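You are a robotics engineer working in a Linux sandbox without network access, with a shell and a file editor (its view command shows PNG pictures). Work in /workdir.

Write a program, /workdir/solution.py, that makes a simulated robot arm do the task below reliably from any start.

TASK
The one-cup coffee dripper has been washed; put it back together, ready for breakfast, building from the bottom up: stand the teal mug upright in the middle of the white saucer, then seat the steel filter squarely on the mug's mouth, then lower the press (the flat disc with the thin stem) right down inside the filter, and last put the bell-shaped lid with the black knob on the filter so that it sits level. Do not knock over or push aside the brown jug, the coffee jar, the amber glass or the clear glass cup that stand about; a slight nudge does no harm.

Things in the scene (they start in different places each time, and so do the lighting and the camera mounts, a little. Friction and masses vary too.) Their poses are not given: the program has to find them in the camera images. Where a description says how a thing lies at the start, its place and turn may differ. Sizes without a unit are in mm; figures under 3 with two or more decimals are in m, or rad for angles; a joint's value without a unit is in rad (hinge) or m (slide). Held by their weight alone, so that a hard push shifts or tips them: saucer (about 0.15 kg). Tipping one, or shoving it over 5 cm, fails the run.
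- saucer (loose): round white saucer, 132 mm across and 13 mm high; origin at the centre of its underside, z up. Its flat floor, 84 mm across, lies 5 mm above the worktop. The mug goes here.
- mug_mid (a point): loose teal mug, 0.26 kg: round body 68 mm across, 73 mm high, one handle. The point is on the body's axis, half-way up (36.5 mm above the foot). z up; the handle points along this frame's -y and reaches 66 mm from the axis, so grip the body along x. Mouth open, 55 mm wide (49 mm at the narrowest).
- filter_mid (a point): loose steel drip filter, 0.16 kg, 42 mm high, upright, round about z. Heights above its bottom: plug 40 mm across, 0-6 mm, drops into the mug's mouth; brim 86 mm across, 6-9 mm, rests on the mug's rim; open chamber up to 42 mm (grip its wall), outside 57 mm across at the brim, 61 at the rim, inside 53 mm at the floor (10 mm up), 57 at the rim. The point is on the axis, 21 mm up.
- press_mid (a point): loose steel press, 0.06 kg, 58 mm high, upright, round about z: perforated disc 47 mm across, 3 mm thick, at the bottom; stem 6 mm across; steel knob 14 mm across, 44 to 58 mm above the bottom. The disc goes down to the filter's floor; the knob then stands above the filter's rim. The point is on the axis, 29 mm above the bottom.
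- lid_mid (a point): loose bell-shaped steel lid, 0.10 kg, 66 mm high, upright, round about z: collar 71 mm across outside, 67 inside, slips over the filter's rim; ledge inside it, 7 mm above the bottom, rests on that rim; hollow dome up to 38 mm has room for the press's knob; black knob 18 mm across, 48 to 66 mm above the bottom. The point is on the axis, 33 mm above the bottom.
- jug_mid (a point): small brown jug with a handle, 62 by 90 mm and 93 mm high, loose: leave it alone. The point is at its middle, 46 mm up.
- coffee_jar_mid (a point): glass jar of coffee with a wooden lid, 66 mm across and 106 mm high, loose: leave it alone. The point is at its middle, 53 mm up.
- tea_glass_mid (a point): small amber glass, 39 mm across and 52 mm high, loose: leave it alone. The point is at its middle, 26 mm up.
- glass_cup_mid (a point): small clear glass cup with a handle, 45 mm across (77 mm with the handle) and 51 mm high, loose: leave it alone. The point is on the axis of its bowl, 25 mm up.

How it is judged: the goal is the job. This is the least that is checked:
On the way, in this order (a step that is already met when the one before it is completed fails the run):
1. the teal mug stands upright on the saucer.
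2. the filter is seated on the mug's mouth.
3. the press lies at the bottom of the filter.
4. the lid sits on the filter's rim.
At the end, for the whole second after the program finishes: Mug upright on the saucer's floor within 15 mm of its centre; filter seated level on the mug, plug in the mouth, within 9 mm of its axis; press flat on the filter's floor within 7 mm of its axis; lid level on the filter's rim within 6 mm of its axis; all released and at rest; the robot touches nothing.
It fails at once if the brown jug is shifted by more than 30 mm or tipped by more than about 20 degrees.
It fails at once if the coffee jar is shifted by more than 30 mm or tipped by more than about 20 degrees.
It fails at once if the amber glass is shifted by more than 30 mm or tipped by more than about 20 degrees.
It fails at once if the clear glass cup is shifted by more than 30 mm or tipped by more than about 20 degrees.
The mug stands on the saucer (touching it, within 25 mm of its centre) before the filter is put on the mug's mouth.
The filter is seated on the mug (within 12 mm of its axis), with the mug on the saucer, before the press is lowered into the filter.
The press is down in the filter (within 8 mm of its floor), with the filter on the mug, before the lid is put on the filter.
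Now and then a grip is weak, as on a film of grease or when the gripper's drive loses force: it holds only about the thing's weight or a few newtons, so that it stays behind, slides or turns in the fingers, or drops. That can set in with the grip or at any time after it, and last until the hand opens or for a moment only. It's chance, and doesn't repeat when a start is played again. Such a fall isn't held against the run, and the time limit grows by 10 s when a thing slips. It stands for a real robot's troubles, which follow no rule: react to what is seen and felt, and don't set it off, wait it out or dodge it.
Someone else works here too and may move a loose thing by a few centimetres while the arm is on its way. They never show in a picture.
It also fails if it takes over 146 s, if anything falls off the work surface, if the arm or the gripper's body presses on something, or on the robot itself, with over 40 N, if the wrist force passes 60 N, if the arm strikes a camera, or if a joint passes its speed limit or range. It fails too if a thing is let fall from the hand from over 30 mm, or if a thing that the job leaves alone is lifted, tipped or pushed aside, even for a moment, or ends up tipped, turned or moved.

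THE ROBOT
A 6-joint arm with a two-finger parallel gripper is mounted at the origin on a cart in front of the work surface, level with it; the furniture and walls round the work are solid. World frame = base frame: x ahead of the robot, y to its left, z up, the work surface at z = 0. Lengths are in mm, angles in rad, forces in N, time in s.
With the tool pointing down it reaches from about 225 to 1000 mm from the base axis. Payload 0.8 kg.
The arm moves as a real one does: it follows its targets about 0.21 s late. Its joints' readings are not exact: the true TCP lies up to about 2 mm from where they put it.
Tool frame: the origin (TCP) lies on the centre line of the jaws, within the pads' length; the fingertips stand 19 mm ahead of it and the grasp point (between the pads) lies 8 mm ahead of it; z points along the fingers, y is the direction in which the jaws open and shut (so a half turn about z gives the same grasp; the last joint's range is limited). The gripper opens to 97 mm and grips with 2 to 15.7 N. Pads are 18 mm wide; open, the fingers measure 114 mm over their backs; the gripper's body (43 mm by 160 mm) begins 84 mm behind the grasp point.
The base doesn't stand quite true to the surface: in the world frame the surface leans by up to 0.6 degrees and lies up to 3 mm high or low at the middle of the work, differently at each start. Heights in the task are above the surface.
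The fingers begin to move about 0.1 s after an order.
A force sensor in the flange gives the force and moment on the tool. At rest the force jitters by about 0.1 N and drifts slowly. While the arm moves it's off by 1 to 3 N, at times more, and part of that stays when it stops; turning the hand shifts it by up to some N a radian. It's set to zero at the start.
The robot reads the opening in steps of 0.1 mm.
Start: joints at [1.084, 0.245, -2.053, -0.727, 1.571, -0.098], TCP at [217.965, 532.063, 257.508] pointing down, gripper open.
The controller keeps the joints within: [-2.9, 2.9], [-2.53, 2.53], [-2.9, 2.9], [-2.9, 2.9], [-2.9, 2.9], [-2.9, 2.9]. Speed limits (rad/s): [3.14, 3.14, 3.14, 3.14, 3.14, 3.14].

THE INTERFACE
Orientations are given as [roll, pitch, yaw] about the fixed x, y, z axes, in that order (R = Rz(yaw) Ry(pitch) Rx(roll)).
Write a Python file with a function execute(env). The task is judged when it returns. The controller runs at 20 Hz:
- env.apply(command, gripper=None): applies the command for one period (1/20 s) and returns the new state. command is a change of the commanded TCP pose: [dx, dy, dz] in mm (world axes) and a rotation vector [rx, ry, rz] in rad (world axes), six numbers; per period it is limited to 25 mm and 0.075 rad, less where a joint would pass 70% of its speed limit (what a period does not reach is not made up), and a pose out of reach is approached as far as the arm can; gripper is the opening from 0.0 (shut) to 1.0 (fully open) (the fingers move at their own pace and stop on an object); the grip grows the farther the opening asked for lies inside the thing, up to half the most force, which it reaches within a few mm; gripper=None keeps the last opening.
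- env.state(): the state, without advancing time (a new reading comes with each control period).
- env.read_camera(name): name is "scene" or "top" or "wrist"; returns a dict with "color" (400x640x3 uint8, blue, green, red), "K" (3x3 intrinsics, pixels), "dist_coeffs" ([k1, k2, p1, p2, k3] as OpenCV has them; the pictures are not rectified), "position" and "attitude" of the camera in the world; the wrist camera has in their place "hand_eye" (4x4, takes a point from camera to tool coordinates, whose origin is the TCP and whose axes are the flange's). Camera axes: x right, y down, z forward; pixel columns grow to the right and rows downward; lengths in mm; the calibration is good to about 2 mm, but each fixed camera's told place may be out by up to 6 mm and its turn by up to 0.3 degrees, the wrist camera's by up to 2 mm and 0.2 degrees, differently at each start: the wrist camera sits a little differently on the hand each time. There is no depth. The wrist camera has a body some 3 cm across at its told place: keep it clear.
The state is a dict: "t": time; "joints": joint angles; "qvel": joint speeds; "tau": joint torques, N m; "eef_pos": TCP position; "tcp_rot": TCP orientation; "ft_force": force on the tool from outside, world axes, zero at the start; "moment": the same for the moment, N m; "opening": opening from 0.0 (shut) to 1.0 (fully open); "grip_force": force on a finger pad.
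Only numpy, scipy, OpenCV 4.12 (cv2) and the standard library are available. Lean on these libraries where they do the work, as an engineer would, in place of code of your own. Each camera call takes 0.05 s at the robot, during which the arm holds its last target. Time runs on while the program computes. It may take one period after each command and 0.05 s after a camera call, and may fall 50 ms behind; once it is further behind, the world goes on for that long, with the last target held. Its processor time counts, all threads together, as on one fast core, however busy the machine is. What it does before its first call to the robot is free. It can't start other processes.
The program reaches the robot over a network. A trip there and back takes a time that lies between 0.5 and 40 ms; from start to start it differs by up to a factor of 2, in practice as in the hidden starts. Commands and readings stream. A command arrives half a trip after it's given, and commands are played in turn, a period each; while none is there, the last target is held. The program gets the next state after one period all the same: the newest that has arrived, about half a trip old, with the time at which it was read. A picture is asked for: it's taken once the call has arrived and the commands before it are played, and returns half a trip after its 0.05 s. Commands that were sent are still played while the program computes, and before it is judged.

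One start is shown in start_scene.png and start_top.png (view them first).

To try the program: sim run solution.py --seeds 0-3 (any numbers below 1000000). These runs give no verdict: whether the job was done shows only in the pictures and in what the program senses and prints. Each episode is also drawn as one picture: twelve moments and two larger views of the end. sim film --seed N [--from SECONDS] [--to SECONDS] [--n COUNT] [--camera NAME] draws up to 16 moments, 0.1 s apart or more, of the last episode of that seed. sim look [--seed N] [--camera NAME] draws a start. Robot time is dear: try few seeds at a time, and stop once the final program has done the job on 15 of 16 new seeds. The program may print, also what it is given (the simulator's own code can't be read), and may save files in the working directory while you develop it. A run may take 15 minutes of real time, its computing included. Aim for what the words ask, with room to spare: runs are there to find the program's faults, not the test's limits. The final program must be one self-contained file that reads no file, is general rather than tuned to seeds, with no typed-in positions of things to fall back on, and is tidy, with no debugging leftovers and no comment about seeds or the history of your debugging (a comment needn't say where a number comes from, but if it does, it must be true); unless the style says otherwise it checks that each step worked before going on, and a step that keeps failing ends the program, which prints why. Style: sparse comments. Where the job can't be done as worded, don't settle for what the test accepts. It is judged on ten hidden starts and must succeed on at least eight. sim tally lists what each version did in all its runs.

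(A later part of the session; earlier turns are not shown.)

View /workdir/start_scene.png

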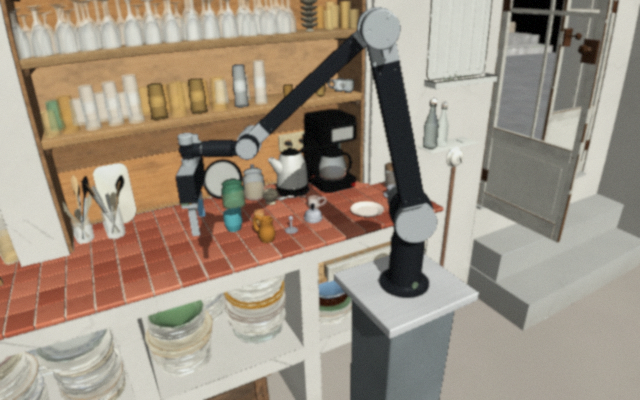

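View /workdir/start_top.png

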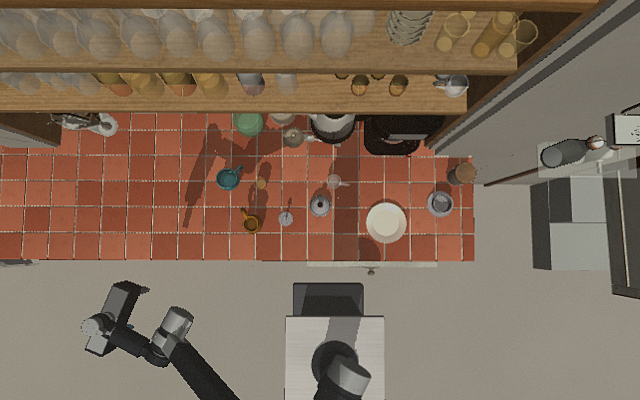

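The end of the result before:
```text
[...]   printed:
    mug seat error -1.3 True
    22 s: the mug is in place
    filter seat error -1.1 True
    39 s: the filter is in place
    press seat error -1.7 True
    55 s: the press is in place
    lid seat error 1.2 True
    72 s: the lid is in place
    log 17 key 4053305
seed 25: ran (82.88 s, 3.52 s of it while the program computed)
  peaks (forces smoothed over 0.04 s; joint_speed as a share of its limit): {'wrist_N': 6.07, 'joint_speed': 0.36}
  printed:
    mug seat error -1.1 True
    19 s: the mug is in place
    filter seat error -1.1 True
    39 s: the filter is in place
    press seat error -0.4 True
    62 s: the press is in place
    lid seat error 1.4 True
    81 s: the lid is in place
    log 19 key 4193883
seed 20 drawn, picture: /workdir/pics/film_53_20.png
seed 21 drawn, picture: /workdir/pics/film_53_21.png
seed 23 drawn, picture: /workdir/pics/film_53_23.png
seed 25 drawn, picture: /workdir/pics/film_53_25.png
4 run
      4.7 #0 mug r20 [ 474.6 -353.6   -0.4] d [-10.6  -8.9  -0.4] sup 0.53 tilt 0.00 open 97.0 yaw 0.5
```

```bash
cd /workdir; cat solution.py | sed -n 1,400p; awk 'length>120{print FILENAME": "FNR}' solution.py; python3 -m pyflakes solution.py 2>&1 | head
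```

```bash
cd /workdir; sed -n '400,$p' solution.py
```

```bash
cd /workdir; python3 - <<'E'
from show import *
for n in [5,6,7,9,10,13,14,15,16,17,18,19]:
    L=load(n);T=[Plan(View(c,rotation(c['attitude']),c['position'])) for k,c,s in L['shots'] if k=='top'];w={};sc={}
    for k in KINDS:w[k],sc[k]=T[0].find(k,w)
    o=[]
    for k in ('jug','jar','amber glass','glass cup'):
        r=[(i,)+P.find(k,{},w[k]) for i,P in enumerate(T)][-3:];r=[x for x in r if x[2]>.85*sc[k]]
        o.append('%s %s'%(k,round(distance(r[-1][1],w[k])) if r else '-'))
    print(n,o)
E
```

```text
"""Reassemble a one-cup coffee dripper: mug on saucer, then filter, press and lid.

The top camera tells the things apart and places them roughly; the wrist camera fits their
known outlines, on the counter and in the hand; the force sensor ends each descent.
Lengths are in mm. The position of a thing is the centre of its underside.
"""
from dataclasses import dataclass, replace

import cv2
import numpy as np
from scipy import ndimage, sparse
from scipy.sparse.csgraph import dijkstra
from scipy.spatial import KDTree
from scipy.spatial.transform import Rotation

cv2.setNumThreads(1)


@dataclass(frozen=True)
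class Kind:
    radius: float       # with any handle
    height: float
    tint: tuple         # (R - G, G - B) over R + G + B
    disc: tuple         # radius and height of the disc that the top camera sees
    solids: tuple = ()  # convex bodies of revolution, bottom up, as (radius, height) rings
    rims: tuple = ()    # further edges: a mouth, then rings seen through it
    trust: tuple = (1, 0.3, 0.3)  # in the silhouette, the rest of the outline and the rims
    least: float = 0.5  # support at which a fit is believed
    black: float = 0    # height of a black spot on the axis, if there is one
    blur: float = 1.0   # widens the match for a thing that is not quite round


KINDS = {
    "saucer": Kind(66, 13, (0, 0.02), (66, 12), (((66, 12.5),),)),
    "mug": Kind(62, 73, (-0.12, 0), (34, 50),
                (((25, 0), (27.9, 6), (30.1, 12), (31.7, 18), (33.1, 26), (33.8, 36), (33.6, 46), (33.2, 58),
                  (32.5, 72.6)),), least=0.62, blur=2.2),
    "jug": Kind(54, 93, (0.17, 0.22), (31, 60)),
    "jar": Kind(35, 106, (0.09, 0.09), (35, 100)),
    "filter": Kind(43, 42, (0, 0), (43, 10),
                   (((43, 6), (43, 9)), ((28.5, 9), (30.5, 42))), ((28.5, 42),)),
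    "lid": Kind(36, 66, (0, 0), (36, 12),
                (((35.5, 0), (35.5, 9)), ((33.6, 11.4), (30.9, 25.4)), ((6, 46), (9.1, 53), (9.2, 61), (6, 66))),
                black=58),
    "press": Kind(24, 58, (0, 0), (24, 5),
                  (((23.5, 0), (23.5, 3)), ((5, 44), (7, 47), (7, 55), (4.5, 58))), least=0.7),
    "amber glass": Kind(21, 52, (0.1, 0.13), (19, 25)),
    "glass cup": Kind(50, 51, (0.06, 0.03), (22, 25)),
}
# Seen against the saucer the brim can vanish, but the dark wall between mouth and floor does not.
STACKED_FILTER = replace(KINDS["filter"], rims=((28.5, 42), (26.5, 10)), trust=(0.3, 0.1, 1))

COUNTER_X, COUNTER_Y = (325, 672), (-455, 640)


def unit(angle):
    return np.stack([np.cos(angle), np.sin(angle)], -1)


def turn(xy, angle):
    xy = np.asarray(xy, float)
    return xy[..., :1] * unit(angle) + xy[..., 1:2] * unit(angle + np.pi / 2)


def distance(a, b):
    """Distance seen from above."""
    return np.linalg.norm(a[..., :2] - b[..., :2], axis=-1)


def back_wall(y):
    """How far ahead the hand may go before it meets the wall, the shelf or an appliance."""
    return np.interp(y, (-70, -40), (670, 694))


def box(x, y, z):
    return np.array(np.meshgrid(x, y, z)).reshape(3, -1).T


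def rotation(rpy):
    return Rotation.from_euler("xyz", rpy).as_matrix()


def sample(image, uv):
    return cv2.remap(image, uv.astype(np.float32), None, cv2.INTER_LINEAR, borderMode=cv2.BORDER_REPLICATE)


def tint_of(image):
    b, g, r = np.moveaxis(image, -1, 0)
    return np.stack([r - g, g - b], -1) / (r + g + b + 10)[..., None]


class View:
    """A picture and the pose of its camera in the world."""

    def __init__(self, shot, axes, eye):
        self.image = shot["color"].astype(np.float32)
        self.K, self.dist = np.asarray(shot["K"]), np.asarray(shot["dist_coeffs"])
        self.axes, self.eye = axes, np.asarray(eye, float)
        self.clear = np.ones(self.image.shape[:2], np.uint8)

    def project(self, points):
        local = (points - self.eye) @ self.axes
        x, y = local[..., 0] / local[..., 2], local[..., 1] / local[..., 2]
        k1, k2, p1, p2, k3 = self.dist
        rr = x * x + y * y
        gain = 1 + rr * (k1 + rr * (k2 + rr * k3))
        u = x * gain + 2 * p1 * x * y + p2 * (rr + 2 * x * x)
        v = y * gain + 2 * p2 * x * y + p1 * (rr + 2 * y * y)
        return np.stack([u * self.K[0, 0] + self.K[0, 2], v * self.K[1, 1] + self.K[1, 2]], -1)

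    def hide(self, corners):
        """Mark the convex hull of some world points as blocking the view."""
        cv2.fillConvexPoly(self.clear, cv2.convexHull(np.round(self.project(corners)).astype(np.int32)), 0)

    def shows(self, uv):
        return cv2.remap(self.clear, uv.astype(np.float32), None, cv2.INTER_NEAREST) > 0


class Plan:
    """The top picture laid flat on the counter, for finding things by tint and size."""

    STEP = 2.5

    def __init__(self, view):
        self.eye = view.eye
        xs = np.arange(COUNTER_X[0] - 60, COUNTER_X[1] + 80, self.STEP)
        ys = np.arange(COUNTER_Y[0] - 80, COUNTER_Y[1] + 60, self.STEP)
        self.xy = np.stack(np.meshgrid(xs, ys, indexing="ij"), -1)
        flat = sample(view.image, view.project(np.dstack([self.xy, np.zeros(self.xy.shape[:2])])))
        self.grey = flat.mean(-1)
        self.tint = np.clip(ndimage.median_filter(tint_of(flat), (3, 3, 1)), -0.12, 0.22)
        x, y = np.moveaxis(self.xy, -1, 0)
        self.counter = (x > COUNTER_X[0] + 8) & (x < back_wall(y) + 5) & (y > COUNTER_Y[0] + 8)

    def mean(self, image, inner, outer):
        n = int(outer / self.STEP) + 1
        r = np.hypot(*np.mgrid[-n:n + 1, -n:n + 1]) * self.STEP
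        ring = ((r >= inner) & (r <= outer)).astype(np.float32)
        return cv2.filter2D(image.astype(np.float32), -1, ring / ring.sum())

    def match(self, name):
        """Return a score map and the place of the thing that each of its cells stands for."""
        kind = KINDS[name]
        radius, height = kind.disc
        scale = self.eye[2] / (self.eye[2] - height)
        r = radius * scale
        spread = (0.05, 0.035) if "glass" in name else (0.055, 0.055)
        like = np.exp(-0.5 * (((self.tint - kind.tint) / spread) ** 2).sum(-1))
        if kind.solids:
            like *= self.counter  # the floor and the wall are as grey as steel
        around = self.mean(like * self.counter, r + 2, r + 11) / (self.mean(self.counter, r + 2, r + 11) + 0.01)
        score = (self.mean(like, 0, r - 2) + self.mean(like, r - 9, r - 2)) / 2 - around
        if name in ("lid", "filter"):
            knob = ndimage.minimum_filter(self.mean(self.grey, 0, 6), 13) / (self.mean(self.grey, 14, 26) + 1)
            score -= np.clip(knob - 0.5 if name == "lid" else 0.4 - knob, 0, 0.3)
        places = self.eye[:2] + (self.xy - self.eye[:2]) / scale
        x, y = np.moveaxis(places, -1, 0)
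        inside = (x > COUNTER_X[0] + 15) & (x < COUNTER_X[1] - 5) & (y > COUNTER_Y[0] + 15) & (y < COUNTER_Y[1])
        return np.where(inside, score, -1), places

    def find(self, name, others, near=None, within=65):
        """Return the best place for a thing, away from the others, and its score."""
        score, places = self.match(name)
        for other, place in others.items():
            apart = 0.8 * (KINDS[other].disc[0] + KINDS[name].disc[0])
            score[distance(places, place) < apart] = -1
        if near is not None:
            score[distance(places, near) > within] = -1
        best = np.unravel_index(score.argmax(), score.shape)
        return places[best], score[best]


def outline(kind, eye):
    """Edge points of a thing seen from an eye in its own frame, their tangents, and their sort as in `trust`."""
    normals = unit(np.linspace(0, 2 * np.pi, 72, endpoint=False))
    shapes = []
    for rings in kind.solids + tuple((rim,) for rim in kind.rims):
        r, h = np.array(rings, float).T
        scale = eye[2] / (eye[2] - h)
        centres = np.outer(1 - scale, eye[:2])
        reach = normals @ centres.T + r * scale
        j = reach.argmax(1)
        cast = centres[j] + (r * scale)[j, None] * normals
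        shapes.append((np.c_[r[j, None] * normals, h[j]], cast, reach.max(1), r.max()))
    hulls = np.array([shape[2] for shape in shapes[:len(kind.solids)]])
    rows = []
    for i, (points, cast, _, radius) in enumerate(shapes):
        outside = ((cast @ normals.T)[:, None] - hulls).max(2) > -0.3
        keep = outside[:, i + 1:].all(1) & (np.arange(len(normals)) % (1 if radius > 15 else 2) == 0)
        if i > len(hulls):
            keep &= (cast @ normals.T - shapes[len(hulls)][2]).max(1) < -1
        sort = np.where(outside.all(1), 0, 1 if i < len(hulls) else 2)
        rows.append(np.c_[points, -normals[:, 1], normals[:, 0], np.zeros(len(normals)), sort][keep])
    rows = np.vstack(rows)
    return rows[:, :3], rows[:, 3:6], rows[:, 6].astype(int)


@dataclass
class Fit:
    position: np.ndarray
    axis: np.ndarray
    support: float  # share of the visible outline that lies on edges in the picture

    @property
    def tilt(self):
        return np.arccos(min(self.axis[2], 1))


# Colour counts for more than brightness, which the arm's shadow upsets.
OPPONENT = np.array([[0.33, 0.33, 0.33], [0, -1.2, 1.2], [-0.6, 0.6, 0]], np.float32)


def project_outline(view, kind, position, attitude):
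    points, tangents, sort = outline(kind, attitude.T @ (view.eye - position))
    points = points @ attitude.T + position
    uv = view.project(points)
    along = view.project(points + 0.1 * tangents @ attitude.T) - uv
    return points, uv, along[:, ::-1] * (1, -1) / np.linalg.norm(along, axis=1, keepdims=True), sort


def candidates(view, kind, guess, reach, rise):
    """Places near the guess where the picture's edges run the way the outline does."""
    smooth = cv2.GaussianBlur(view.image, None, 1.2)
    channels = cv2.transform(smooth, OPPONENT)
    gx, gy = (cv2.Sobel(channels, -1, *d, scale=0.125) for d in ((1, 0), (0, 1)))
    add = np.ones((1, 3), np.float32)
    xx, yy, xy = (cv2.transform(m, add) for m in (gx * gx, gy * gy, gx * gy))
    floor = (0.03 * channels[..., 0] + 1) ** 2
    field = np.dstack([xx - yy, 2 * xy]) * (view.clear / (xx + yy + floor))[..., None]
    field = cv2.copyMakeBorder(field[1:-1, 1:-1], 1, 1, 1, 1, cv2.BORDER_CONSTANT)
    steps = np.arange(-reach, reach + 1, 2.0)
    grid = np.stack(np.meshgrid(steps, steps, [0.0], indexing="ij"), -1).reshape(-1, 3)
    found = []
    for dz in np.arange(-(rise // 4), rise // 4 + 1) * 4:
        centre = guess + (0, 0, dz)
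        points, _, normals, _ = project_outline(view, kind, centre, np.eye(3))
        points, (nx, ny) = points[::2], normals[::2].T
        edges = sample(field, view.project(points + grid[:, None]))
        score = (edges[..., 0] @ (nx * nx - ny * ny) + edges[..., 1] @ (2 * nx * ny)).reshape(len(steps), -1)
        peaks = np.flatnonzero(score == ndimage.maximum_filter(score, 3))
        found += [(score.flat[i], centre + grid[i]) for i in peaks]
    return [place for _, place in sorted(found, key=lambda f: -f[0])[:5]]


def nearest_edges(view, uv, normals, outer, width):
    """Offset along each normal to a strong edge close by, and that edge's strength from 0 to 1."""
    offsets = np.arange(-8, 8.1, 0.5)
    colours = sample(view.image, uv[:, None] + offsets[:, None] * normals[:, None])
    profile = colours @ OPPONENT.T
    slope, hue = (np.linalg.norm(ndimage.gaussian_filter1d(p, sigma, axis=1, order=1), axis=-1) * 2
                  for p, sigma in ((profile, 1.2), (tint_of(colours), 1.6)))
    slope /= profile[..., 0].mean(1, keepdims=True) + 30
    before, here, after = slope[:, :-2], slope[:, 1:-1], slope[:, 2:]
    peaks = (here >= before) & (here > after) & (here > 0.025)
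    # The tint tends to change across the silhouette, and does not within a thing.
    hue = np.clip(hue[:, 1:-1] / 0.04 - 0.25, 0, 1)
    peaks = peaks * np.where(outer[:, None], 1, 1 - hue)
    merit = peaks * np.sqrt(here) * (1 + 2 * hue * outer[:, None]) * np.exp(-0.5 * (offsets[1:-1] / width) ** 2)
    at = np.arange(len(uv)), merit.argmax(1)
    shift = 0.25 * (before[at] - after[at]) / np.minimum(before[at] - 2 * here[at] + after[at], -1e-6)
    return offsets[1:-1][at[1]] + np.clip(shift, -0.25, 0.25), peaks[at] * np.minimum(here[at] / 0.1, 1)


def refine(view, kind, start, rise, lean):
    """Robust Gauss-Newton fit of the outline to the edges."""
    change = np.zeros(5)
    prior = np.diag(1 / np.square([30, 30, rise + 0.02, lean, lean]))
    for width in (4.5, 3.5, 3, 2.5, 2, 1.5, 1.2, 1.2):
        width = max(width, 1.4 * kind.blur - 0.2)
        position, attitude = start + change[:3], Rotation.from_rotvec([*change[3:], 0]).as_matrix()
        points, uv, normals, sort = project_outline(view, kind, position, attitude)
        seen = view.shows(uv[:, None])[:, 0]
        error, strength = nearest_edges(view, uv, normals, sort == 0, width)
        weight = seen * strength / (1 + (error / (0.45 * width)) ** 2) ** 2
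        slopes = ((view.project(points[:, None] + 0.1 * np.eye(3)) - uv[:, None]) @ normals[..., None])[..., 0] * 10
        J = np.c_[slopes, np.cross(points - position, slopes)[:, :2]]
        step = np.linalg.solve(J.T @ (weight[:, None] * J) + prior, J.T @ (weight * error) - prior @ change)
        change += step / max(1, np.linalg.norm(step / (6, 6, 6, 0.1, 0.1)))
    counts = np.take(kind.trust, sort)
    on_edge = np.sqrt(strength) * np.clip(2 - abs(error) / (0.75 * kind.blur), 0, 1)
    support = (counts * seen * on_edge).sum() / max((counts * seen).sum(), 0.4 * counts.sum())
    if kind.black:
        spot = view.project(position + kind.black * attitude[:, 2]) + box((-3, 0, 3), (-3, 0, 3), 0)[:, :2]
        body = (0.85 * uv + 0.15 * uv.mean(0))[sort == 0]
        if np.median(sample(view.image, spot[None])) > 0.7 * np.median(sample(view.image, body[None])):
            support /= 2
    return Fit(start + change[:3], attitude[:, 2], support)


def fit_outline(view, kind, guess, reach, rise, lean=0.003):
    """Best fit within about `reach` sideways and `rise` in height of the guess; `lean` frees the tilt."""
    fits = [refine(view, kind, start, rise, lean) for start in candidates(view, kind, guess, reach, rise)]
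    return best_of(fits)


def best_of(fits):
    return max(fits, key=lambda fit: fit.support)


def handle_direction(view, mug):
    """Bearing of the mug's handle, or None if it does not show."""
    bearings = np.linspace(-np.pi, np.pi, 120, endpoint=False)
    r, h = np.array([(45, 62), (52, 61), (57, 57), (61, 50), (62, 43), (59, 35)]).T
    points = np.dstack([unit(bearings)[:, None] * r[:, None], np.tile(h, (len(bearings), 1))])
    uv = view.project(mug + points)
    view.hide(mug + 1.04 * outline(KINDS["mug"], view.eye - mug)[0])
    teal = (tint_of(sample(view.image, uv))[..., 0] < -0.03) & view.shows(uv)
    score = ndimage.gaussian_filter1d(teal.mean(1), 2, mode="wrap")
    return bearings[score.argmax()] if score.max() > 0.1 else None


def wrist_view(shot, state):
    axes, tcp, hand_eye = rotation(state["tcp_rot"]), state["eef_pos"], np.asarray(shot["hand_eye"])
    view = View(shot, axes @ hand_eye[:3, :3], tcp + axes @ hand_eye[:3, 3])
    half = state["opening"] * 97 / 2
    for side in (-1, 1):
        view.hide(tcp + box((-12, 12), (side * (half - 2), side * (half + 11)), (-70, 21)) @ axes.T)
        view.hide(tcp + box((-14, 14), (side * (half - 2), side * 90), (-76, -62)) @ axes.T)
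    view.hide(tcp + box((0, 23), (-90, 90), (-90, -84)) @ axes.T)
    return view


@dataclass(frozen=True)
class Step:
    name: str
    onto: str
    seat: float      # height of its underside above that of the thing it goes on
    entry: float     # how far above the seat it can first catch on a rim
    slack: float     # how far off the axis it may sit
    proud: float     # how far above the seat it may seem to sit
    width: float     # across the part that is gripped
    opening: float   # of the jaws on the way down to it
    tcp: float       # height of the TCP above its underside while it is held


STEPS = (
    Step("mug", "saucer", seat=5, entry=3, slack=8, proud=6, width=68, opening=97, tcp=42),
    Step("filter", "mug", seat=67, entry=6, slack=6, proud=4, width=61, opening=88, tcp=36),
    Step("press", "filter", seat=10, entry=32, slack=5, proud=4, width=14, opening=40, tcp=57),
    Step("lid", "filter", seat=35, entry=7, slack=4, proud=4, width=18, opening=44, tcp=62),
)

FULL_OPENING = 97
FINGERTIPS = 19
TICK = 0.05
TIME_LIMIT = 146
WRIST_RANGE = 2.86
TRIES = 5
SIGHT_LINE = (45, 0, 12, 15)  # the wrist camera's view of the grip, as a disc of the hand


class Trouble(Exception):
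    """A step went wrong in a way that another try may cure."""


class Dropped(Trouble):
    """The thing has left the fingers."""


class Arm:
    """Moves the hand, always pointing down, and keeps watch on what it holds."""

    def __init__(self, env):
        self.env = env
        self.jaws = FULL_OPENING
        self.held_width = None
        self.wary = False  # whether a grip that weakens should stop the move
        self.last_held = None
        self.zero = 0
        for _ in range(10):
            self.state = env.apply(np.zeros(6), 1.0)
        self.pose = np.r_[self.position, self.state["tcp_rot"][2]]

    @property
    def position(self):
        return np.array(self.state["eef_pos"])

    @property
    def wrist_angle(self):
        return base_angle(self.pose[:2]) - self.pose[3]

    @property
    def opening(self):
        return self.state["opening"] * FULL_OPENING

    def tick(self, pose=None):
        change = np.zeros(4) if pose is None else pose - self.pose
        change /= max(1, np.linalg.norm(change[:3]) / 24, abs(change[3]) / 0.074)
        self.state = self.env.apply(np.r_[change[:3], 0, 0, change[3]], self.jaws / FULL_OPENING)
        self.pose = self.pose + change
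        if self.held_width is None:
            return
        if self.opening < self.held_width - 5:
            self.held_width = None
            raise Dropped("it slipped out of the fingers")
        if self.state["grip_force"] > 0.3:
            self.last_held = self.position
        if self.wary and (self.opening < self.held_width - 0.6 or self.state["grip_force"] < 3):
            self.wary = False
            raise Trouble("the grip is giving way")
```

```text
            raise Trouble("the grip is giving way")

    def wait(self, seconds):
        for _ in range(round(seconds / TICK)):
            self.tick()

    def settle(self, speed=5):
        self.tick()
        for _ in range(30):
            before = self.state
            self.tick()
            dt = self.state["t"] - before["t"]
            moved = np.linalg.norm(self.position - before["eef_pos"])
            if dt > 0 and moved < speed * dt and abs(self.state["qvel"][5]) < speed / 150:
                return

    def follow(self, poses, speed, push=None):
        """Run through (x, y, z, yaw) poses. Return False if an upward force over `push` stopped it."""
        poses = np.vstack([self.pose, poses])
        steps = np.diff(poses, axis=0) / (speed, speed, speed, min(1.3, speed / 180))
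        times = np.r_[0, np.cumsum(np.linalg.norm(steps, axis=1) + 1e-9)]
        ramp = 3 if speed < 25 else 7 if speed < 250 else 9
        ticks = np.arange(-(ramp // 2) - 1, times[-1] / TICK + ramp // 2 + 3) * TICK
        track = np.stack([np.interp(ticks, times, column) for column in poses.T], -1)
        track = ndimage.uniform_filter1d(track, ramp, axis=0, mode="nearest")
        track = ndimage.gaussian_filter1d(track, 0.8, axis=0, mode="nearest")
        track += 1.6 * np.gradient(track, axis=0)  # lead, against the arm's lag
        forces = [self.state["ft_force"][2]] * 2
        for pose in [*track, poses[-1]]:
            self.tick(pose)
            forces.append(self.state["ft_force"][2])
            if push is not None and min(forces[-2:]) - self.zero > push:
                self.tick(np.r_[self.pose[:2], self.position[2] + 1, self.pose[3]])
                return False
        return True

    def move(self, position, speed, push=None):
        return self.follow([np.r_[position, self.pose[3]]], speed, push)

    def move_z(self, z, speed, push=None):
        return self.move(np.r_[self.pose[:2], z], speed, push)

    def tare(self):
        """Once at rest, zero the force and take up the difference between the target and the hand."""
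        self.settle()
        wanted, forces = self.pose.copy(), []
        for _ in range(3):
            self.tick()
            forces.append(self.state["ft_force"][2])
        self.zero = np.mean(forces)
        self.pose[:3] = self.position
        self.tick(wanted)

    def set_jaws(self, opening):
        self.jaws = min(opening, FULL_OPENING)
        self.wait(0.25)
        for _ in range(50):
            before = self.opening
            self.wait(0.1)
            if abs(self.opening - before) < 0.25:
                return

    def wrist_view(self):
        self.settle()
        shot = self.env.read_camera("wrist")
        self.state = self.env.state()
        return wrist_view(shot, self.state)

    def plan_view(self):
        shot = self.env.read_camera("top")
        return Plan(View(shot, rotation(shot["attitude"]), shot["position"]))


def base_angle(xy):
    """Angle of the first joint; the last joint stands at this less the yaw."""
    return np.arctan2(xy[..., 1], xy[..., 0]) - np.arcsin(56 / np.linalg.norm(xy, axis=-1))


def hand_discs(opening):
    """The hand as discs: x and y from the TCP with x along the yaw, radius, underside above the TCP."""
    fingers = [(0, side * (opening / 2 + 4), 10, -FINGERTIPS) for side in (-1, 1)]
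    body = [(0, y, 27, 62) for y in (-60, -30, 0, 30, 60)]
    return np.array(fingers + body + [(71, 5, 22, 112)], float)


def wall_gap(xy, yaw):
    """Room between the hand, with its camera, and the back wall."""
    corners = np.vstack([box((-22, 22), (-80, 80), 0)[:, :2], box((-28, 88), (-14, 22), 0)[:, :2]])
    points = xy[..., None, :] + turn(corners, np.asarray(yaw)[..., None])
    return (back_wall(points[..., 1]) - points[..., 0]).min(-1)


def gaps(xy, yaw, discs, things):
    """Sideways gap from each disc to each thing, and the TCP height at which it would graze its top."""
    places = np.array(list(things.values()))
    radii, heights = np.array([(KINDS[name].radius, KINDS[name].height) for name in things]).T
    centres = xy[..., None, :] + turn(discs[:, :2], np.asarray(yaw)[..., None])
    gap = np.linalg.norm(centres[..., None, :] - places[:, :2], axis=-1) - radii - discs[:, 2:3]
    return gap, places[:, 2] + heights - discs[:, 3:4]


def crowding(xy, z, yaw, discs, things):
    """A cost that grows as the hand comes near anything, or its last joint near a stop."""
    gap, graze = gaps(xy, yaw, discs, things)
    near = np.clip(25 - np.maximum(gap, 2 * (z - graze)), 0, None).max(-2)
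    wall = np.clip(22 - wall_gap(xy, yaw), 0, None)
    return ((near / 12) ** 2).sum(-1) + (wall / 8) ** 3 + 1e4 * (abs(base_angle(xy) - yaw) > WRIST_RANGE)


def hazard(xy, radius, things):
    """How bad a place this is for a thing of this radius to fall."""
    x, y = np.moveaxis(xy, -1, 0)
    cost = (np.clip(COUNTER_X[0] + 75 - x, 0, None) / 22) ** 2 + (np.clip(COUNTER_Y[0] + 75 - y, 0, None) / 22) ** 2
    cost += (np.clip(x - COUNTER_X[1] + 80, 0, None) / 20) ** 2
    for name, place in things.items():
        gap = np.linalg.norm(xy - place[:2], axis=-1) - radius - (KINDS[name].radius + KINDS[name].disc[0]) / 2
        cost += (1 if name == "saucer" else 3) * np.clip((28 - gap) / 28, 0, 2) ** 2
    return cost


def counter_cells():
    return box(np.arange(*COUNTER_X, 10.0), np.arange(*COUNTER_Y, 10.0), 0)[:, :2]


def carry_route(start, goal, radius, things):
    """A smooth way across the counter that keeps a load over free surface where there is any."""
    cells = counter_cells()
    cost = 1 + hazard(cells, radius, things)
    a, b = KDTree(cells).query_pairs(23, output_type="ndarray").T
    weights = np.linalg.norm(cells[a] - cells[b], axis=1) * (cost[a] + cost[b])
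    first, last = (np.linalg.norm(cells - end, axis=1).argmin() for end in (start, goal))
    graph = sparse.csr_matrix((weights, (a, b)), shape=(len(cells),) * 2)
    _, towards = dijkstra(graph, directed=False, indices=last, return_predecessors=True)
    route = [first]
    while route[-1] != last:
        route.append(towards[route[-1]])
    route = np.vstack([start, start, cells[route[1:-1]].reshape(-1, 2), goal, goal])
    return np.vstack([start, ndimage.gaussian_filter1d(route, 1.2, axis=0, mode="nearest"), goal])


class Job:
    def __init__(self, env):
        self.arm = Arm(env)
        self.built = 0      # steps done
        self.ground = 0     # height of the counter where it was last measured
        self.handle = None  # bearing of the mug's handle
        self.load = None    # the held thing as discs, like the hand
        self.where, self.scores = {}, {}
        plan = self.arm.plan_view()
        for name in KINDS:
            xy, self.scores[name] = plan.find(name, self.where)
            self.where[name] = np.r_[xy, 0]

    @property
    def stack(self):
        return ["saucer"] + [step.name for step in STEPS[:self.built]]

    def others(self, *names):
        return {name: place for name, place in self.where.items() if name not in names}

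    def seat(self, step):
        return self.where[step.onto] + (0, 0, step.seat)

    def refresh(self, *skipped):
        """Follow things that were shifted, as far as the arm lets the top camera see them."""
        plan = self.arm.plan_view()
        for name, place in self.others(*skipped, *(self.stack if self.built else ())).items():
            xy, score = plan.find(name, self.others(name), near=place)
            if score > 0.85 * self.scores[name] and distance(xy, place) > 16:
                self.where[name] = np.r_[xy, place[2]]

    def search(self, name):
        """Draw the hand back and look for a thing all over the counter."""
        y = self.arm.pose[1]
        aside = np.array([COUNTER_X[0] - 30, np.clip(y + np.copysign(220, y), -480, 620)])
        self.travel(aside, 170, base_angle(aside) - self.arm.wrist_angle)
        self.arm.settle(30)
        xy, score = self.arm.plan_view().find(name, self.others(name), self.where[name], 300)
        if score < 0.5 * self.scores[name]:
            raise Trouble("it is nowhere to be seen")
        self.where[name] = np.r_[xy, self.ground]

    def travel(self, goal, z, yaw, step=None):
        """Go to a place, no lower than z and high enough to pass everything, with `step` in hand if given."""
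        arm, start = self.arm, self.arm.pose[:2]
        if wall_gap(goal, yaw) < -4:
            raise Trouble("the hand does not fit between it and the wall")
        if step:
            things = self.others(step.name)
            discs = np.vstack([hand_discs(step.width), self.load])
            route = np.array([start, goal])
            if distance(start, goal) > 110:
                route = carry_route(start, goal, KINDS[step.name].disc[0], things)
            margin, speed, floor = 18, 230, self.ground + 24 - self.load[0, 3]
        else:
            things, discs, route = self.where, hand_discs(FULL_OPENING), np.array([start, goal])
            margin, speed, floor = 40, 380, 80
        lengths = np.r_[0, np.cumsum(np.linalg.norm(np.diff(route, axis=0), axis=1) + 1e-6)]
        share = np.linspace(0, 1, int(lengths[-1] / 6 + abs(yaw - arm.pose[3]) * 15) + 2)
        xy = np.stack([np.interp(share * lengths[-1], lengths, column) for column in route.T], -1)
        yaws = base_angle(xy) - np.interp(share, (0, 1), (arm.wrist_angle, base_angle(goal) - yaw))
        room = wall_gap(xy, yaws)
        wanted = np.minimum(25, np.minimum(room[0] + 200 * share, room[-1] + 200 * (1 - share)))
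        xy[:, 0] -= np.clip(wanted - room, 0, None)

        gap, graze = gaps(xy, yaws, discs, things)
        needed = np.maximum(np.where(gap < margin, graze + 16, 0).max((1, 2)), floor)
        needed[-1] = max(needed[-1], z)
        along = np.r_[0, np.cumsum(np.linalg.norm(np.diff(xy, axis=0), axis=1) + 50 * abs(np.diff(yaws)))]
        apart = np.clip(abs(along[:, None] - along) - 15, 0, None)
        heights = (needed - 1.2 * apart).max(1)
        if heights[0] > arm.pose[2] + 4:
            arm.move_z(heights[0], speed * 0.7)
        heights = np.maximum(heights, arm.pose[2] - (1.2 if step else 0.5) * along)
        arm.follow(np.c_[xy, heights, yaws], speed)
        if arm.pose[2] > needed[-1] + 6:
            arm.move_z(needed[-1], speed * 0.6)

    def place_options(self, step):
        """Yaws at the stack, each with its best spot to look at the stack from, and their costs."""
        seat, around = self.seat(step), self.others(step.name, *self.stack)
        radius = KINDS[step.name].disc[0]
        yaws = base_angle(seat[:2]) + np.linspace(-2.8, 2.8, 41)
        cost = crowding(seat[:2], seat[2] + step.tcp, yaws, hand_discs(step.opening), around)
        # From further out, a thing that slips falls clear of the stack and the saucer.
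        sides, stand_off = box(np.linspace(-1.2, 1.2, 9), (40,) if step.name == "mug" else (50, 70), 0)[:, :2].T
        spots = seat[:2] - (radius + stand_off)[:, None] * unit(yaws[:, None] + sides)
        view_cost = crowding(spots, 400, yaws[:, None], hand_discs(step.width), around)
        view_cost += 2 * sides ** 2 + (70 - stand_off) / 8
        view_cost += 0.5 * hazard(spots, radius, around) + distance(spots, self.where[step.name]) / 200
        return yaws, spots[np.arange(len(yaws)), view_cost.argmin(1)], cost + view_cost.min(1)

    def grip_yaw(self, step):
        place = self.where[step.name]
        yaws = base_angle(place[:2]) + np.linspace(-2.84, 2.84, 115)
        discs = np.vstack([hand_discs(step.opening), SIGHT_LINE])
        cost = crowding(place[:2], place[2] + step.tcp, yaws, discs, self.others(step.name))
        if step.name == "mug" and self.handle is not None:
            askew = np.arcsin(abs(np.sin(yaws - self.handle)))
            cost += 2 * askew ** 2 + (askew / 0.75) ** 8
        later, _, later_cost = self.place_options(step)
        cost += (later_cost + 0.5 * abs(yaws[:, None] - later)).min(1) + 0.5 * abs(yaws - self.arm.pose[3])
        return yaws[cost.argmin()]

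    def possible(self, step, fit):
        """Discredit a fit that puts the thing inside the stack or in mid-air."""
        seat, z = self.seat(step), fit.position[2]
        off_axis = distance(fit.position, seat)
        on_stack = off_axis < 45 and -6 < z - seat[2] < 45
        beside = abs(z - self.ground) < 25 and (not self.built or off_axis > 25 + KINDS[step.name].disc[0])
        return fit if on_stack or beside else replace(fit, support=0)

    def locate(self, step):
        """Bring the open hand over a thing and measure how it stands; None if it is not there."""
        arm, kind = self.arm, KINDS[step.name]
        arm.jaws = FULL_OPENING
        for _ in range(4):
            guess = self.where[step.name]
            self.travel(guess[:2], guess[2] + kind.height + FINGERTIPS + 20, self.grip_yaw(step))
            view = arm.wrist_view()
            fit = self.possible(step, fit_outline(view, kind, guess, 20, 8))
            if fit.support < 0.8:
                levels = {guess[2], self.ground} if guess[2] > self.ground + 20 else {guess[2] + 4}
                loose = best_of([self.possible(step, fit_outline(view, kind, np.r_[guess[:2], z], 60, 8, 0.1))
                                 for z in levels])
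                fit = loose if loose.support > fit.support + 0.05 else fit
            if fit.support < kind.least:
                return None
            self.where[step.name] = fit.position
            if step.name == "mug":
                bearing = handle_direction(view, fit.position)
                self.handle = self.handle if bearing is None else bearing
            if distance(fit.position, guess) < 15 and abs(self.grip_yaw(step) - arm.pose[3]) < 0.25:
                break
        return fit

    def pick(self, step, fit):
        arm, kind = self.arm, KINDS[step.name]
        if step.name == "mug" and self.handle is None:
            raise Trouble("its handle does not show")
        grip = fit.position + fit.axis * (step.tcp - 8) + (0, 0, 8)
        yaw = self.grip_yaw(step)
        arm.jaws, above = step.opening, arm.pose[2]
        arm.follow([np.r_[grip[:2], above, yaw if abs(yaw - arm.pose[3]) < 0.25 else arm.pose[3]]], 150)
        arm.tare()
        landed = arm.move_z(grip[2], 45, push=4)
        close = fit_outline(arm.wrist_view(), kind, fit.position, 10, 4, 0.1 if fit.tilt > 0.02 else 0.003)
        if not landed or close.support < kind.least or np.linalg.norm(close.position - fit.position) > 8:
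            arm.move_z(above, 100)
            raise Trouble("the fingers did not come down around it")
        arm.move(grip + close.position - fit.position, 20)
        self.where[step.name] = close.position
        if close.position[2] < 14:
            self.ground = close.position[2]
        arm.set_jaws(0)
        if abs(arm.opening - step.width) > 4:
            self.release(step)
            raise Trouble("the fingers did not close on it as they should")
        arm.held_width, arm.last_held = arm.opening, arm.position
        self.load = np.array([(0, 0, kind.disc[0], -step.tcp)], float)
        if step.name == "mug":
            self.load = np.vstack([self.load, (*(50 * unit(self.handle - arm.pose[3])), 18, 15 - step.tcp)])
        arm.wary = True
        arm.move_z(arm.pose[2] + 16, 60)
        self.in_hand(step, arm.wrist_view())
        self.refresh(step.name)

    def in_hand(self, step, view):
        """Offset from the TCP to the held thing."""
        kind, tcp = KINDS[step.name], self.arm.position
        fit = fit_outline(view, kind, tcp - (0, 0, step.tcp), 6, 4, 0.003 if step.name == "mug" else 0.03)
        offset = fit.position - tcp
        if fit.support < kind.least or fit.tilt > 0.1 or np.linalg.norm(offset + (0, 0, step.tcp)) > 7:
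            raise Trouble("it has slid or turned in the fingers")
        return offset

    def sight_target(self, step, view):
        """Measure the stack anew, looking past the held thing; return how far it had moved."""
        tcp, guess = self.arm.position, self.where[step.onto]
        kind = STACKED_FILTER if step.onto == "filter" else KINDS[step.onto]
        rim = np.c_[(KINDS[step.name].disc[0] + 2) * unit(np.linspace(0, 2 * np.pi, 24)), np.full(24, -step.tcp)]
        view.hide(tcp + np.vstack([rim, rim + (0, 0, 12), box((-20, 20), (-20, 20), 0)]))
        rise = {"saucer": 8, "mug": 0, "filter": 2}[step.onto]
        fit = fit_outline(view, kind, guess, 16, rise)
        if fit.support < 0.7:
            fit = best_of([fit, fit_outline(view, kind, guess, 60, rise)])
        shift = fit.position - guess
        sound = fit.support > kind.least * (0.7 if distance(fit.position, guess) < 3 else 1)
        if sound and self.built and distance(fit.position, guess) > 8:
            saucer = fit_outline(view, KINDS["saucer"], self.where["saucer"] + shift, 10, 2)
            sound = saucer.support > 0.5 and distance(saucer.position, fit.position) < 10
            self.where[step.onto] = fit.position
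            self.where["saucer"] = saucer.position - shift if sound else self.where["saucer"]
        if not sound:
            self.built = max(self.stack.index(step.onto) - 1, 0)
            raise Trouble(f"the {step.onto} is not where it should be")
        for name in self.stack:
            self.where[name] = self.where[name] + shift
        self.where[step.onto] = fit.position
        return distance(fit.position, guess)

    def lower(self, z, slow, beyond):
        """Go down to z, the last `slow` gently, and at most `beyond` further; True once the load bears."""
        arm = self.arm
        arm.tare()
        free = arm.pose[2] < z + slow + 15 or arm.move_z(z + slow, 45, push=4)
        free = free and (arm.pose[2] < z + 8 or arm.move_z(z + 6, 24, push=2.5))
        free = free and arm.move_z(z - beyond, 9, push=1.8)
        arm.settle()
        return not free

    def release(self, step):
        arm = self.arm
        arm.held_width, arm.wary = None, False
        arm.set_jaws(min(step.opening, step.width + 24))
        arm.move_z(arm.pose[2] + KINDS[step.name].height - step.tcp + FINGERTIPS + 18, 100)

    def place(self, step):
        """Put the held thing on the stack; return whether it was felt to land on its seat."""
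        arm = self.arm
        for _ in range(3):
            yaws, spots, cost = self.place_options(step)
            best = (cost + 0.5 * abs(yaws - arm.pose[3])).argmin()
            top = max(self.where[name][2] + KINDS[name].height for name in self.stack)
            self.travel(spots[best], top + step.tcp + 16, yaws[best], step)
            view = arm.wrist_view()
            offset = self.in_hand(step, view)
            self.load[:, 3] += offset[2] - self.load[0, 3]
            if self.sight_target(step, view) > 18:
                continue
            goal = self.seat(step) - offset
            arm.wary = False
            self.travel(goal[:2], 0, arm.pose[3], step)
            above = arm.pose[2]
            felt = self.lower(goal[2], step.entry + 8, 5)
            if arm.position[2] - goal[2] < step.proud:
                self.where[step.name] = self.seat(step)
                self.release(step)
                return felt
            arm.move_z(above, 60)
        raise Trouble(f"it does not go down onto the {step.onto}")

    def set_aside(self, step):
        """Put the held thing down on a free piece of the counter, to be gripped afresh."""
        arm, origin = self.arm, self.where[step.name]
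        arm.wary = False
        if distance(arm.pose, origin) > 12 or origin[2] > self.ground + 20:
            cells = counter_cells()
            cost = hazard(cells, KINDS[step.name].radius, self.others(step.name)) + distance(cells, arm.pose) / 40
            spot = cells[cost.argmin()]
            if distance(spot, arm.pose) > 12:
                self.load[:, 3] -= 12
                self.travel(spot, 0, base_angle(spot) - self.spare_wrist_angle(spot), step)
        self.lower(self.ground + step.tcp, 30, 12)
        self.where[step.name] = np.r_[arm.position[:2], self.ground]
        self.release(step)

    def spare_wrist_angle(self, spot):
        """The angle of the last joint, near its present one, that keeps the hand off the back wall."""
        angles = np.linspace(-2.8, 2.8, 57)
        tight = np.clip(15 - wall_gap(spot, base_angle(spot) - angles), 0, None)
        return angles[(tight + abs(angles - self.arm.wrist_angle)).argmin()]

    def is_seated(self, step, fit):
        seat = self.seat(step)
        return (fit.support > KINDS[step.name].least and fit.tilt < 0.06
                and distance(fit.position, seat) < step.slack and abs(fit.position[2] - seat[2]) < step.proud)

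    def looks_seated(self, step):
        self.arm.set_jaws(FULL_OPENING)
        lean = 0.003 if step.name == "mug" else 0.03
        fit = fit_outline(self.arm.wrist_view(), KINDS[step.name], self.seat(step), 14, 4, lean)
        return self.accept(step, fit)

    def accept(self, step, fit):
        if not self.is_seated(step, fit):
            return False
        self.where[step.name] = np.r_[fit.position[:2], self.seat(step)[2]]
        return True

    def feels_seated(self, step):
        """Feel for the press's knob, which hardly shows against the steel around it."""
        arm, seat = self.arm, self.seat(step)
        yaws, _, cost = self.place_options(step)
        self.travel(seat[:2], 0, yaws[(cost + 2 * abs(yaws - arm.pose[3])).argmin()])
        arm.set_jaws(step.opening)
        arm.tare()
        there = arm.move_z(seat[2] + step.tcp + 2, 30, push=3)
        if there:
            arm.set_jaws(0)
            there = abs(arm.opening - step.width) < 1.5
        self.release(step)
        self.where[step.name] = seat if there else np.r_[self.where[step.name][:2], self.ground]
        return there

    def attempt(self, step):
        """One try at a step, from wherever the thing now is; return whether it is seated."""
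        is_press = step.name == "press"
        if is_press and self.where["press"][2] > self.ground + 40 and self.feels_seated(step):
            return True
        self.refresh(step.name)
        fit = self.locate(step)
        if fit is None:
            self.search(step.name)
            fit = self.locate(step)
        if fit is None or fit.tilt > 0.45:
            raise Trouble("it does not stand upright anywhere")
        if self.accept(step, fit):
            return True
        self.pick(step, fit)
        felt = self.place(step)
        return felt if is_press else self.looks_seated(step)

    def recover(self, step, trouble):
        """Free the hand after some trouble, and note where the thing is likely to be."""
        arm = self.arm
        try:
            if arm.held_width is not None:
                self.set_aside(step)
        except Trouble as more:
            trouble = more
        if isinstance(trouble, Dropped):
            xy, seat = arm.last_held[:2], self.seat(step)
            self.where[step.name] = np.r_[xy, seat[2] if distance(xy, seat) < 45 else self.ground]
            arm.settle(30)
            self.release(step)

    def run(self):
        tries = {step.name: 0 for step in STEPS}
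        while self.built < len(STEPS):
            step = STEPS[self.built]
            try:
                if not self.attempt(step):
                    raise Trouble("it could not be confirmed on its seat")
                self.built += 1
                print(f"{self.arm.state['t']:.0f} s: the {step.name} is in place")
            except Trouble as trouble:
                print(f"{self.arm.state['t']:.0f} s: trouble with the {step.name}: {trouble}")
                self.recover(step, trouble)
                tries[step.name] += 1
                stuck = self.arm.held_width is not None
                if stuck or tries[step.name] == TRIES or self.arm.state["t"] > TIME_LIMIT:
                    print(f"Giving up on the {step.name} after {tries[step.name]} tries: {trouble}")
                    return


def execute(env):
    Job(env).run()
```

```text
5 ['jug 0', 'jar 2', 'amber glass 0', 'glass cup 0']
6 ['jug 0', 'jar 2', 'amber glass 2', 'glass cup 0']
7 ['jug 0', 'jar 0', 'amber glass 0', 'glass cup 2']
9 ['jug 0', 'jar 0', 'amber glass 0', 'glass cup 0']
10 ['jug 2', 'jar 0', 'amber glass 0', 'glass cup 0']
13 ['jug 3', 'jar 0', 'amber glass 0', 'glass cup 0']
14 ['jug 0', 'jar 0', 'amber glass 0', 'glass cup 0']
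15 ['jug 0', 'jar 0', 'amber glass 0', 'glass cup 0']
16 ['jug 0', 'jar 0', 'amber glass 0', 'glass cup 0']
17 ['jug 3', 'jar 0', 'amber glass 0', 'glass cup 2']
18 ['jug 2', 'jar 0', 'amber glass 2', 'glass cup 0']
19 ['jug 0', 'jar 0', 'amber glass 0', 'glass cup 0']
```

```bash
cd /workdir; python3 - <<'E'
import cv2,numpy as np,time
P=np.random.rand(400000,3)+1;t=time.time();cv2.projectPoints(P,np.zeros(3),np.zeros(3),np.eye(3),np.zeros(5));print('projectPoints',time.time()-t)
s=open('solution.py').read()
def rep(a,b,n=1):
    global s
    assert s.count(a)==n,(s.count(a),a); s=s.replace(a,b)
a=s.index('@dataclass(frozen=True)\nclass Step');b=s.index('FULL_OPENING = 97');c=s.index('class Trouble')
steps,consts=s[a:b],s[b:c];s=s[:a]+s[c:]
rep("COUNTER_X, COUNTER_Y = (325, 672), (-455, 640)\n\n\n","\n"+steps+"\n")
rep("cv2.setNumThreads(1)\n\n\n","cv2.setNumThreads(1)\n\nCOUNTER_X, COUNTER_Y = (325, 672), (-455, 640)  # the part of the worktop that is searched and used\n"+consts)
rep('state["opening"] * 97 / 2','state["opening"] * FULL_OPENING / 2')
rep('''    def project(self, points):
''','''    def project(self, points):
        """Pixels of world points; cv2.projectPoints is too slow for the search grids."""
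''')
rep("np.linalg.norm(xy - place[:2], axis=-1)","distance(xy, place)")
rep("look for a thing all over the counter","look for a lost thing with the top camera")
rep('raise Trouble("it is nowhere to be seen")','raise Trouble("it is out of sight or has fallen over")')
rep('''        shift = fit.position - guess
        sound = fit.support > kind.least * (0.7 if distance(fit.position, guess) < 3 else 1)
        if sound and self.built and distance(fit.position, guess) > 8:
            saucer = fit_outline(view, KINDS["saucer"], self.where["saucer"] + shift, 10, 2)
            sound = saucer.support > 0.5 and distance(saucer.position, fit.position) < 10
            self.where[step.onto] = fit.position
            self.where["saucer"] = saucer.position - shift if sound else self.where["saucer"]
        if not sound:
''','''        shift, moved = fit.position - guess, distance(fit.position, guess)
        sound = fit.support > kind.least * (0.7 if moved < 3 else 1)
        if sound and self.built and moved > 8:
            saucer = fit_outline(view, KINDS["saucer"], self.where["saucer"] + shift, 10, 2)
            sound = saucer.support > KINDS["saucer"].least and distance(saucer.position, fit.position) < 10
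        if not sound:
''')
rep('''        self.where[step.onto] = fit.position
        return distance(fit.position, guess)
''','''        return moved
''')
a=s.index('    def is_seated');b=s.index('    def feels_seated')
s=s[:a]+'''    def accept(self, step, fit):
        """Whether a fit shows the thing level on its seat; if so, note its place."""
        seat = self.seat(step)
        seated = (fit.support > KINDS[step.name].least and fit.tilt < 0.06
                  and distance(fit.position, seat) < step.slack and abs(fit.position[2] - seat[2]) < step.proud)
        if seated:
            self.where[step.name] = np.r_[fit.position[:2], seat[2]]
        return seated

    def looks_seated(self, step):
        self.arm.set_jaws(FULL_OPENING)
        fit = fit_outline(self.arm.wrist_view(), KINDS[step.name], self.seat(step), 14, 4, step.lean)
        return self.accept(step, fit)

'''+s[b:]
rep('6, 4, 0.003 if step.name == "mug" else 0.03)','6, 4, step.lean)')
rep("while it is held\n","while it is held\n    lean: float = 0.03  # tilt to allow for in a fit; the mug's bare silhouette does not show one\n")
rep("opening=97, tcp=42)","opening=97, tcp=42, lean=0.003)")
rep('''                print(f"{self.arm.state['t']:.0f} s: the {step.name} is in place")
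''','''                off_axis = distance(self.where[step.name], self.seat(step))
                how = "felt" if step.name == "press" else f"seen {off_axis:.1f} mm off the axis"
                print(f"{self.arm.state['t']:.0f} s: the {step.name} is in place ({how})")
''')
open('solution.py','w').write(s)
E
mkdir -p dev; mv part_*.py mk.py dev/; sed -n 1,85p solution.py; python3 -c "import solution"; sim run solution.py --seeds 100-103
```

```text
projectPoints 0.40586376190185547
"""Reassemble a one-cup coffee dripper: mug on saucer, then filter, press and lid.

The top camera tells the things apart and places them roughly; the wrist camera fits their
known outlines, on the counter and in the hand; the force sensor ends each descent.
Lengths are in mm. The position of a thing is the centre of its underside.
"""
from dataclasses import dataclass, replace

import cv2
import numpy as np
from scipy import ndimage, sparse
from scipy.sparse.csgraph import dijkstra
from scipy.spatial import KDTree
from scipy.spatial.transform import Rotation

cv2.setNumThreads(1)

COUNTER_X, COUNTER_Y = (325, 672), (-455, 640)  # the part of the worktop that is searched and used
FULL_OPENING = 97
FINGERTIPS = 19
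TICK = 0.05
TIME_LIMIT = 146
WRIST_RANGE = 2.86
TRIES = 5
SIGHT_LINE = (45, 0, 12, 15)  # the wrist camera's view of the grip, as a disc of the hand


@dataclass(frozen=True)
class Kind:
    radius: float       # with any handle
    height: float
    tint: tuple         # (R - G, G - B) over R + G + B
    disc: tuple         # radius and height of the disc that the top camera sees
    solids: tuple = ()  # convex bodies of revolution, bottom up, as (radius, height) rings
    rims: tuple = ()    # further edges: a mouth, then rings seen through it
    trust: tuple = (1, 0.3, 0.3)  # in the silhouette, the rest of the outline and the rims
    least: float = 0.5  # support at which a fit is believed
    black: float = 0    # height of a black spot on the axis, if there is one
    blur: float = 1.0   # widens the match for a thing that is not quite round


KINDS = {
    "saucer": Kind(66, 13, (0, 0.02), (66, 12), (((66, 12.5),),)),
    "mug": Kind(62, 73, (-0.12, 0), (34, 50),
                (((25, 0), (27.9, 6), (30.1, 12), (31.7, 18), (33.1, 26), (33.8, 36), (33.6, 46), (33.2, 58),
                  (32.5, 72.6)),), least=0.62, blur=2.2),
    "jug": Kind(54, 93, (0.17, 0.22), (31, 60)),
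    "jar": Kind(35, 106, (0.09, 0.09), (35, 100)),
    "filter": Kind(43, 42, (0, 0), (43, 10),
                   (((43, 6), (43, 9)), ((28.5, 9), (30.5, 42))), ((28.5, 42),)),
    "lid": Kind(36, 66, (0, 0), (36, 12),
                (((35.5, 0), (35.5, 9)), ((33.6, 11.4), (30.9, 25.4)), ((6, 46), (9.1, 53), (9.2, 61), (6, 66))),
                black=58),
    "press": Kind(24, 58, (0, 0), (24, 5),
                  (((23.5, 0), (23.5, 3)), ((5, 44), (7, 47), (7, 55), (4.5, 58))), least=0.7),
    "amber glass": Kind(21, 52, (0.1, 0.13), (19, 25)),
    "glass cup": Kind(50, 51, (0.06, 0.03), (22, 25)),
}
# Seen against the saucer the brim can vanish, but the dark wall between mouth and floor does not.
STACKED_FILTER = replace(KINDS["filter"], rims=((28.5, 42), (26.5, 10)), trust=(0.3, 0.1, 1))


@dataclass(frozen=True)
class Step:
    name: str
    onto: str
    seat: float      # height of its underside above that of the thing it goes on
    entry: float     # how far above the seat it can first catch on a rim
    slack: float     # how far off the axis it may sit
    proud: float     # how far above the seat it may seem to sit
    width: float     # across the part that is gripped
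    opening: float   # of the jaws on the way down to it
    tcp: float       # height of the TCP above its underside while it is held
    lean: float = 0.03  # tilt to allow for in a fit; the mug's bare silhouette does not show one


STEPS = (
    Step("mug", "saucer", seat=5, entry=3, slack=8, proud=6, width=68, opening=97, tcp=42, lean=0.003),
    Step("filter", "mug", seat=67, entry=6, slack=6, proud=4, width=61, opening=88, tcp=36),
    Step("press", "filter", seat=10, entry=32, slack=5, proud=4, width=14, opening=40, tcp=57),
    Step("lid", "filter", seat=35, entry=7, slack=4, proud=4, width=18, opening=44, tcp=62),
)


def unit(angle):
seed 100: ran (73.99 s, 2.73 s of it while the program computed)
  peaks (forces smoothed over 0.04 s; joint_speed as a share of its limit): {'wrist_N': 6.87, 'joint_speed': 0.4}
  printed:
    22 s: the mug is in place (seen 2.6 mm off the axis)
    40 s: the filter is in place (seen 1.1 mm off the axis)
    56 s: the press is in place (felt)
    73 s: the lid is in place (seen 0.9 mm off the axis)
seed 101: ran (88.66 s, 2.59 s of it while the program computed)
  peaks (forces smoothed over 0.04 s; joint_speed as a share of its limit): {'wrist_N': 8.05, 'joint_speed': 0.37}
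  printed:
    24 s: the mug is in place (seen 1.6 mm off the axis)
    31 s: trouble with the filter: the grip is giving way
    54 s: the filter is in place (seen 0.6 mm off the axis)
    70 s: the press is in place (felt)
    87 s: the lid is in place (seen 0.4 mm off the axis)
seed 102: ran (85.88 s, 4.53 s of it while the program computed)
  peaks (forces smoothed over 0.04 s; joint_speed as a share of its limit): {'wrist_N': 8.7, 'joint_speed': 0.46}; upsets: ['mug was moved 26 mm at 2.1 s']
  printed:
    21 s: the mug is in place (seen 1.6 mm off the axis)
    38 s: the filter is in place (seen 1.6 mm off the axis)
    55 s: the press is in place (felt)
    62 s: trouble with the lid: it does not stand upright anywhere
    68 s: trouble with the lid: it does not stand upright anywhere
    73 s: trouble with the lid: it does not stand upright anywhere
    79 s: trouble with the lid: it does not stand upright anywhere
    84 s: trouble with the lid: it does not stand upright anywhere
    Giving up on the lid after 5 tries: it does not stand upright anywhere
seed 103: ran (75.62 s, 2.79 s of it while the program computed)
  peaks (forces smoothed over 0.04 s; joint_speed as a share of its limit): {'wrist_N': 8.2, 'joint_speed': 0.46}; upsets: ['mug was moved 18 mm at 2.7 s']
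  printed:
    19 s: the mug is in place (seen 0.2 mm off the axis)
    36 s: the filter is in place (seen 1.6 mm off the axis)
    56 s: the press is in place (felt)
    74 s: the lid is in place (seen 1.1 mm off the axis)
seed 100 drawn, picture: /workdir/pics/film_57_100.png
seed 101 drawn, picture: /workdir/pics/film_57_101.png
seed 102 drawn, picture: /workdir/pics/film_57_102.png
seed 103 drawn, picture: /workdir/pics/film_57_103.png
4 run
```

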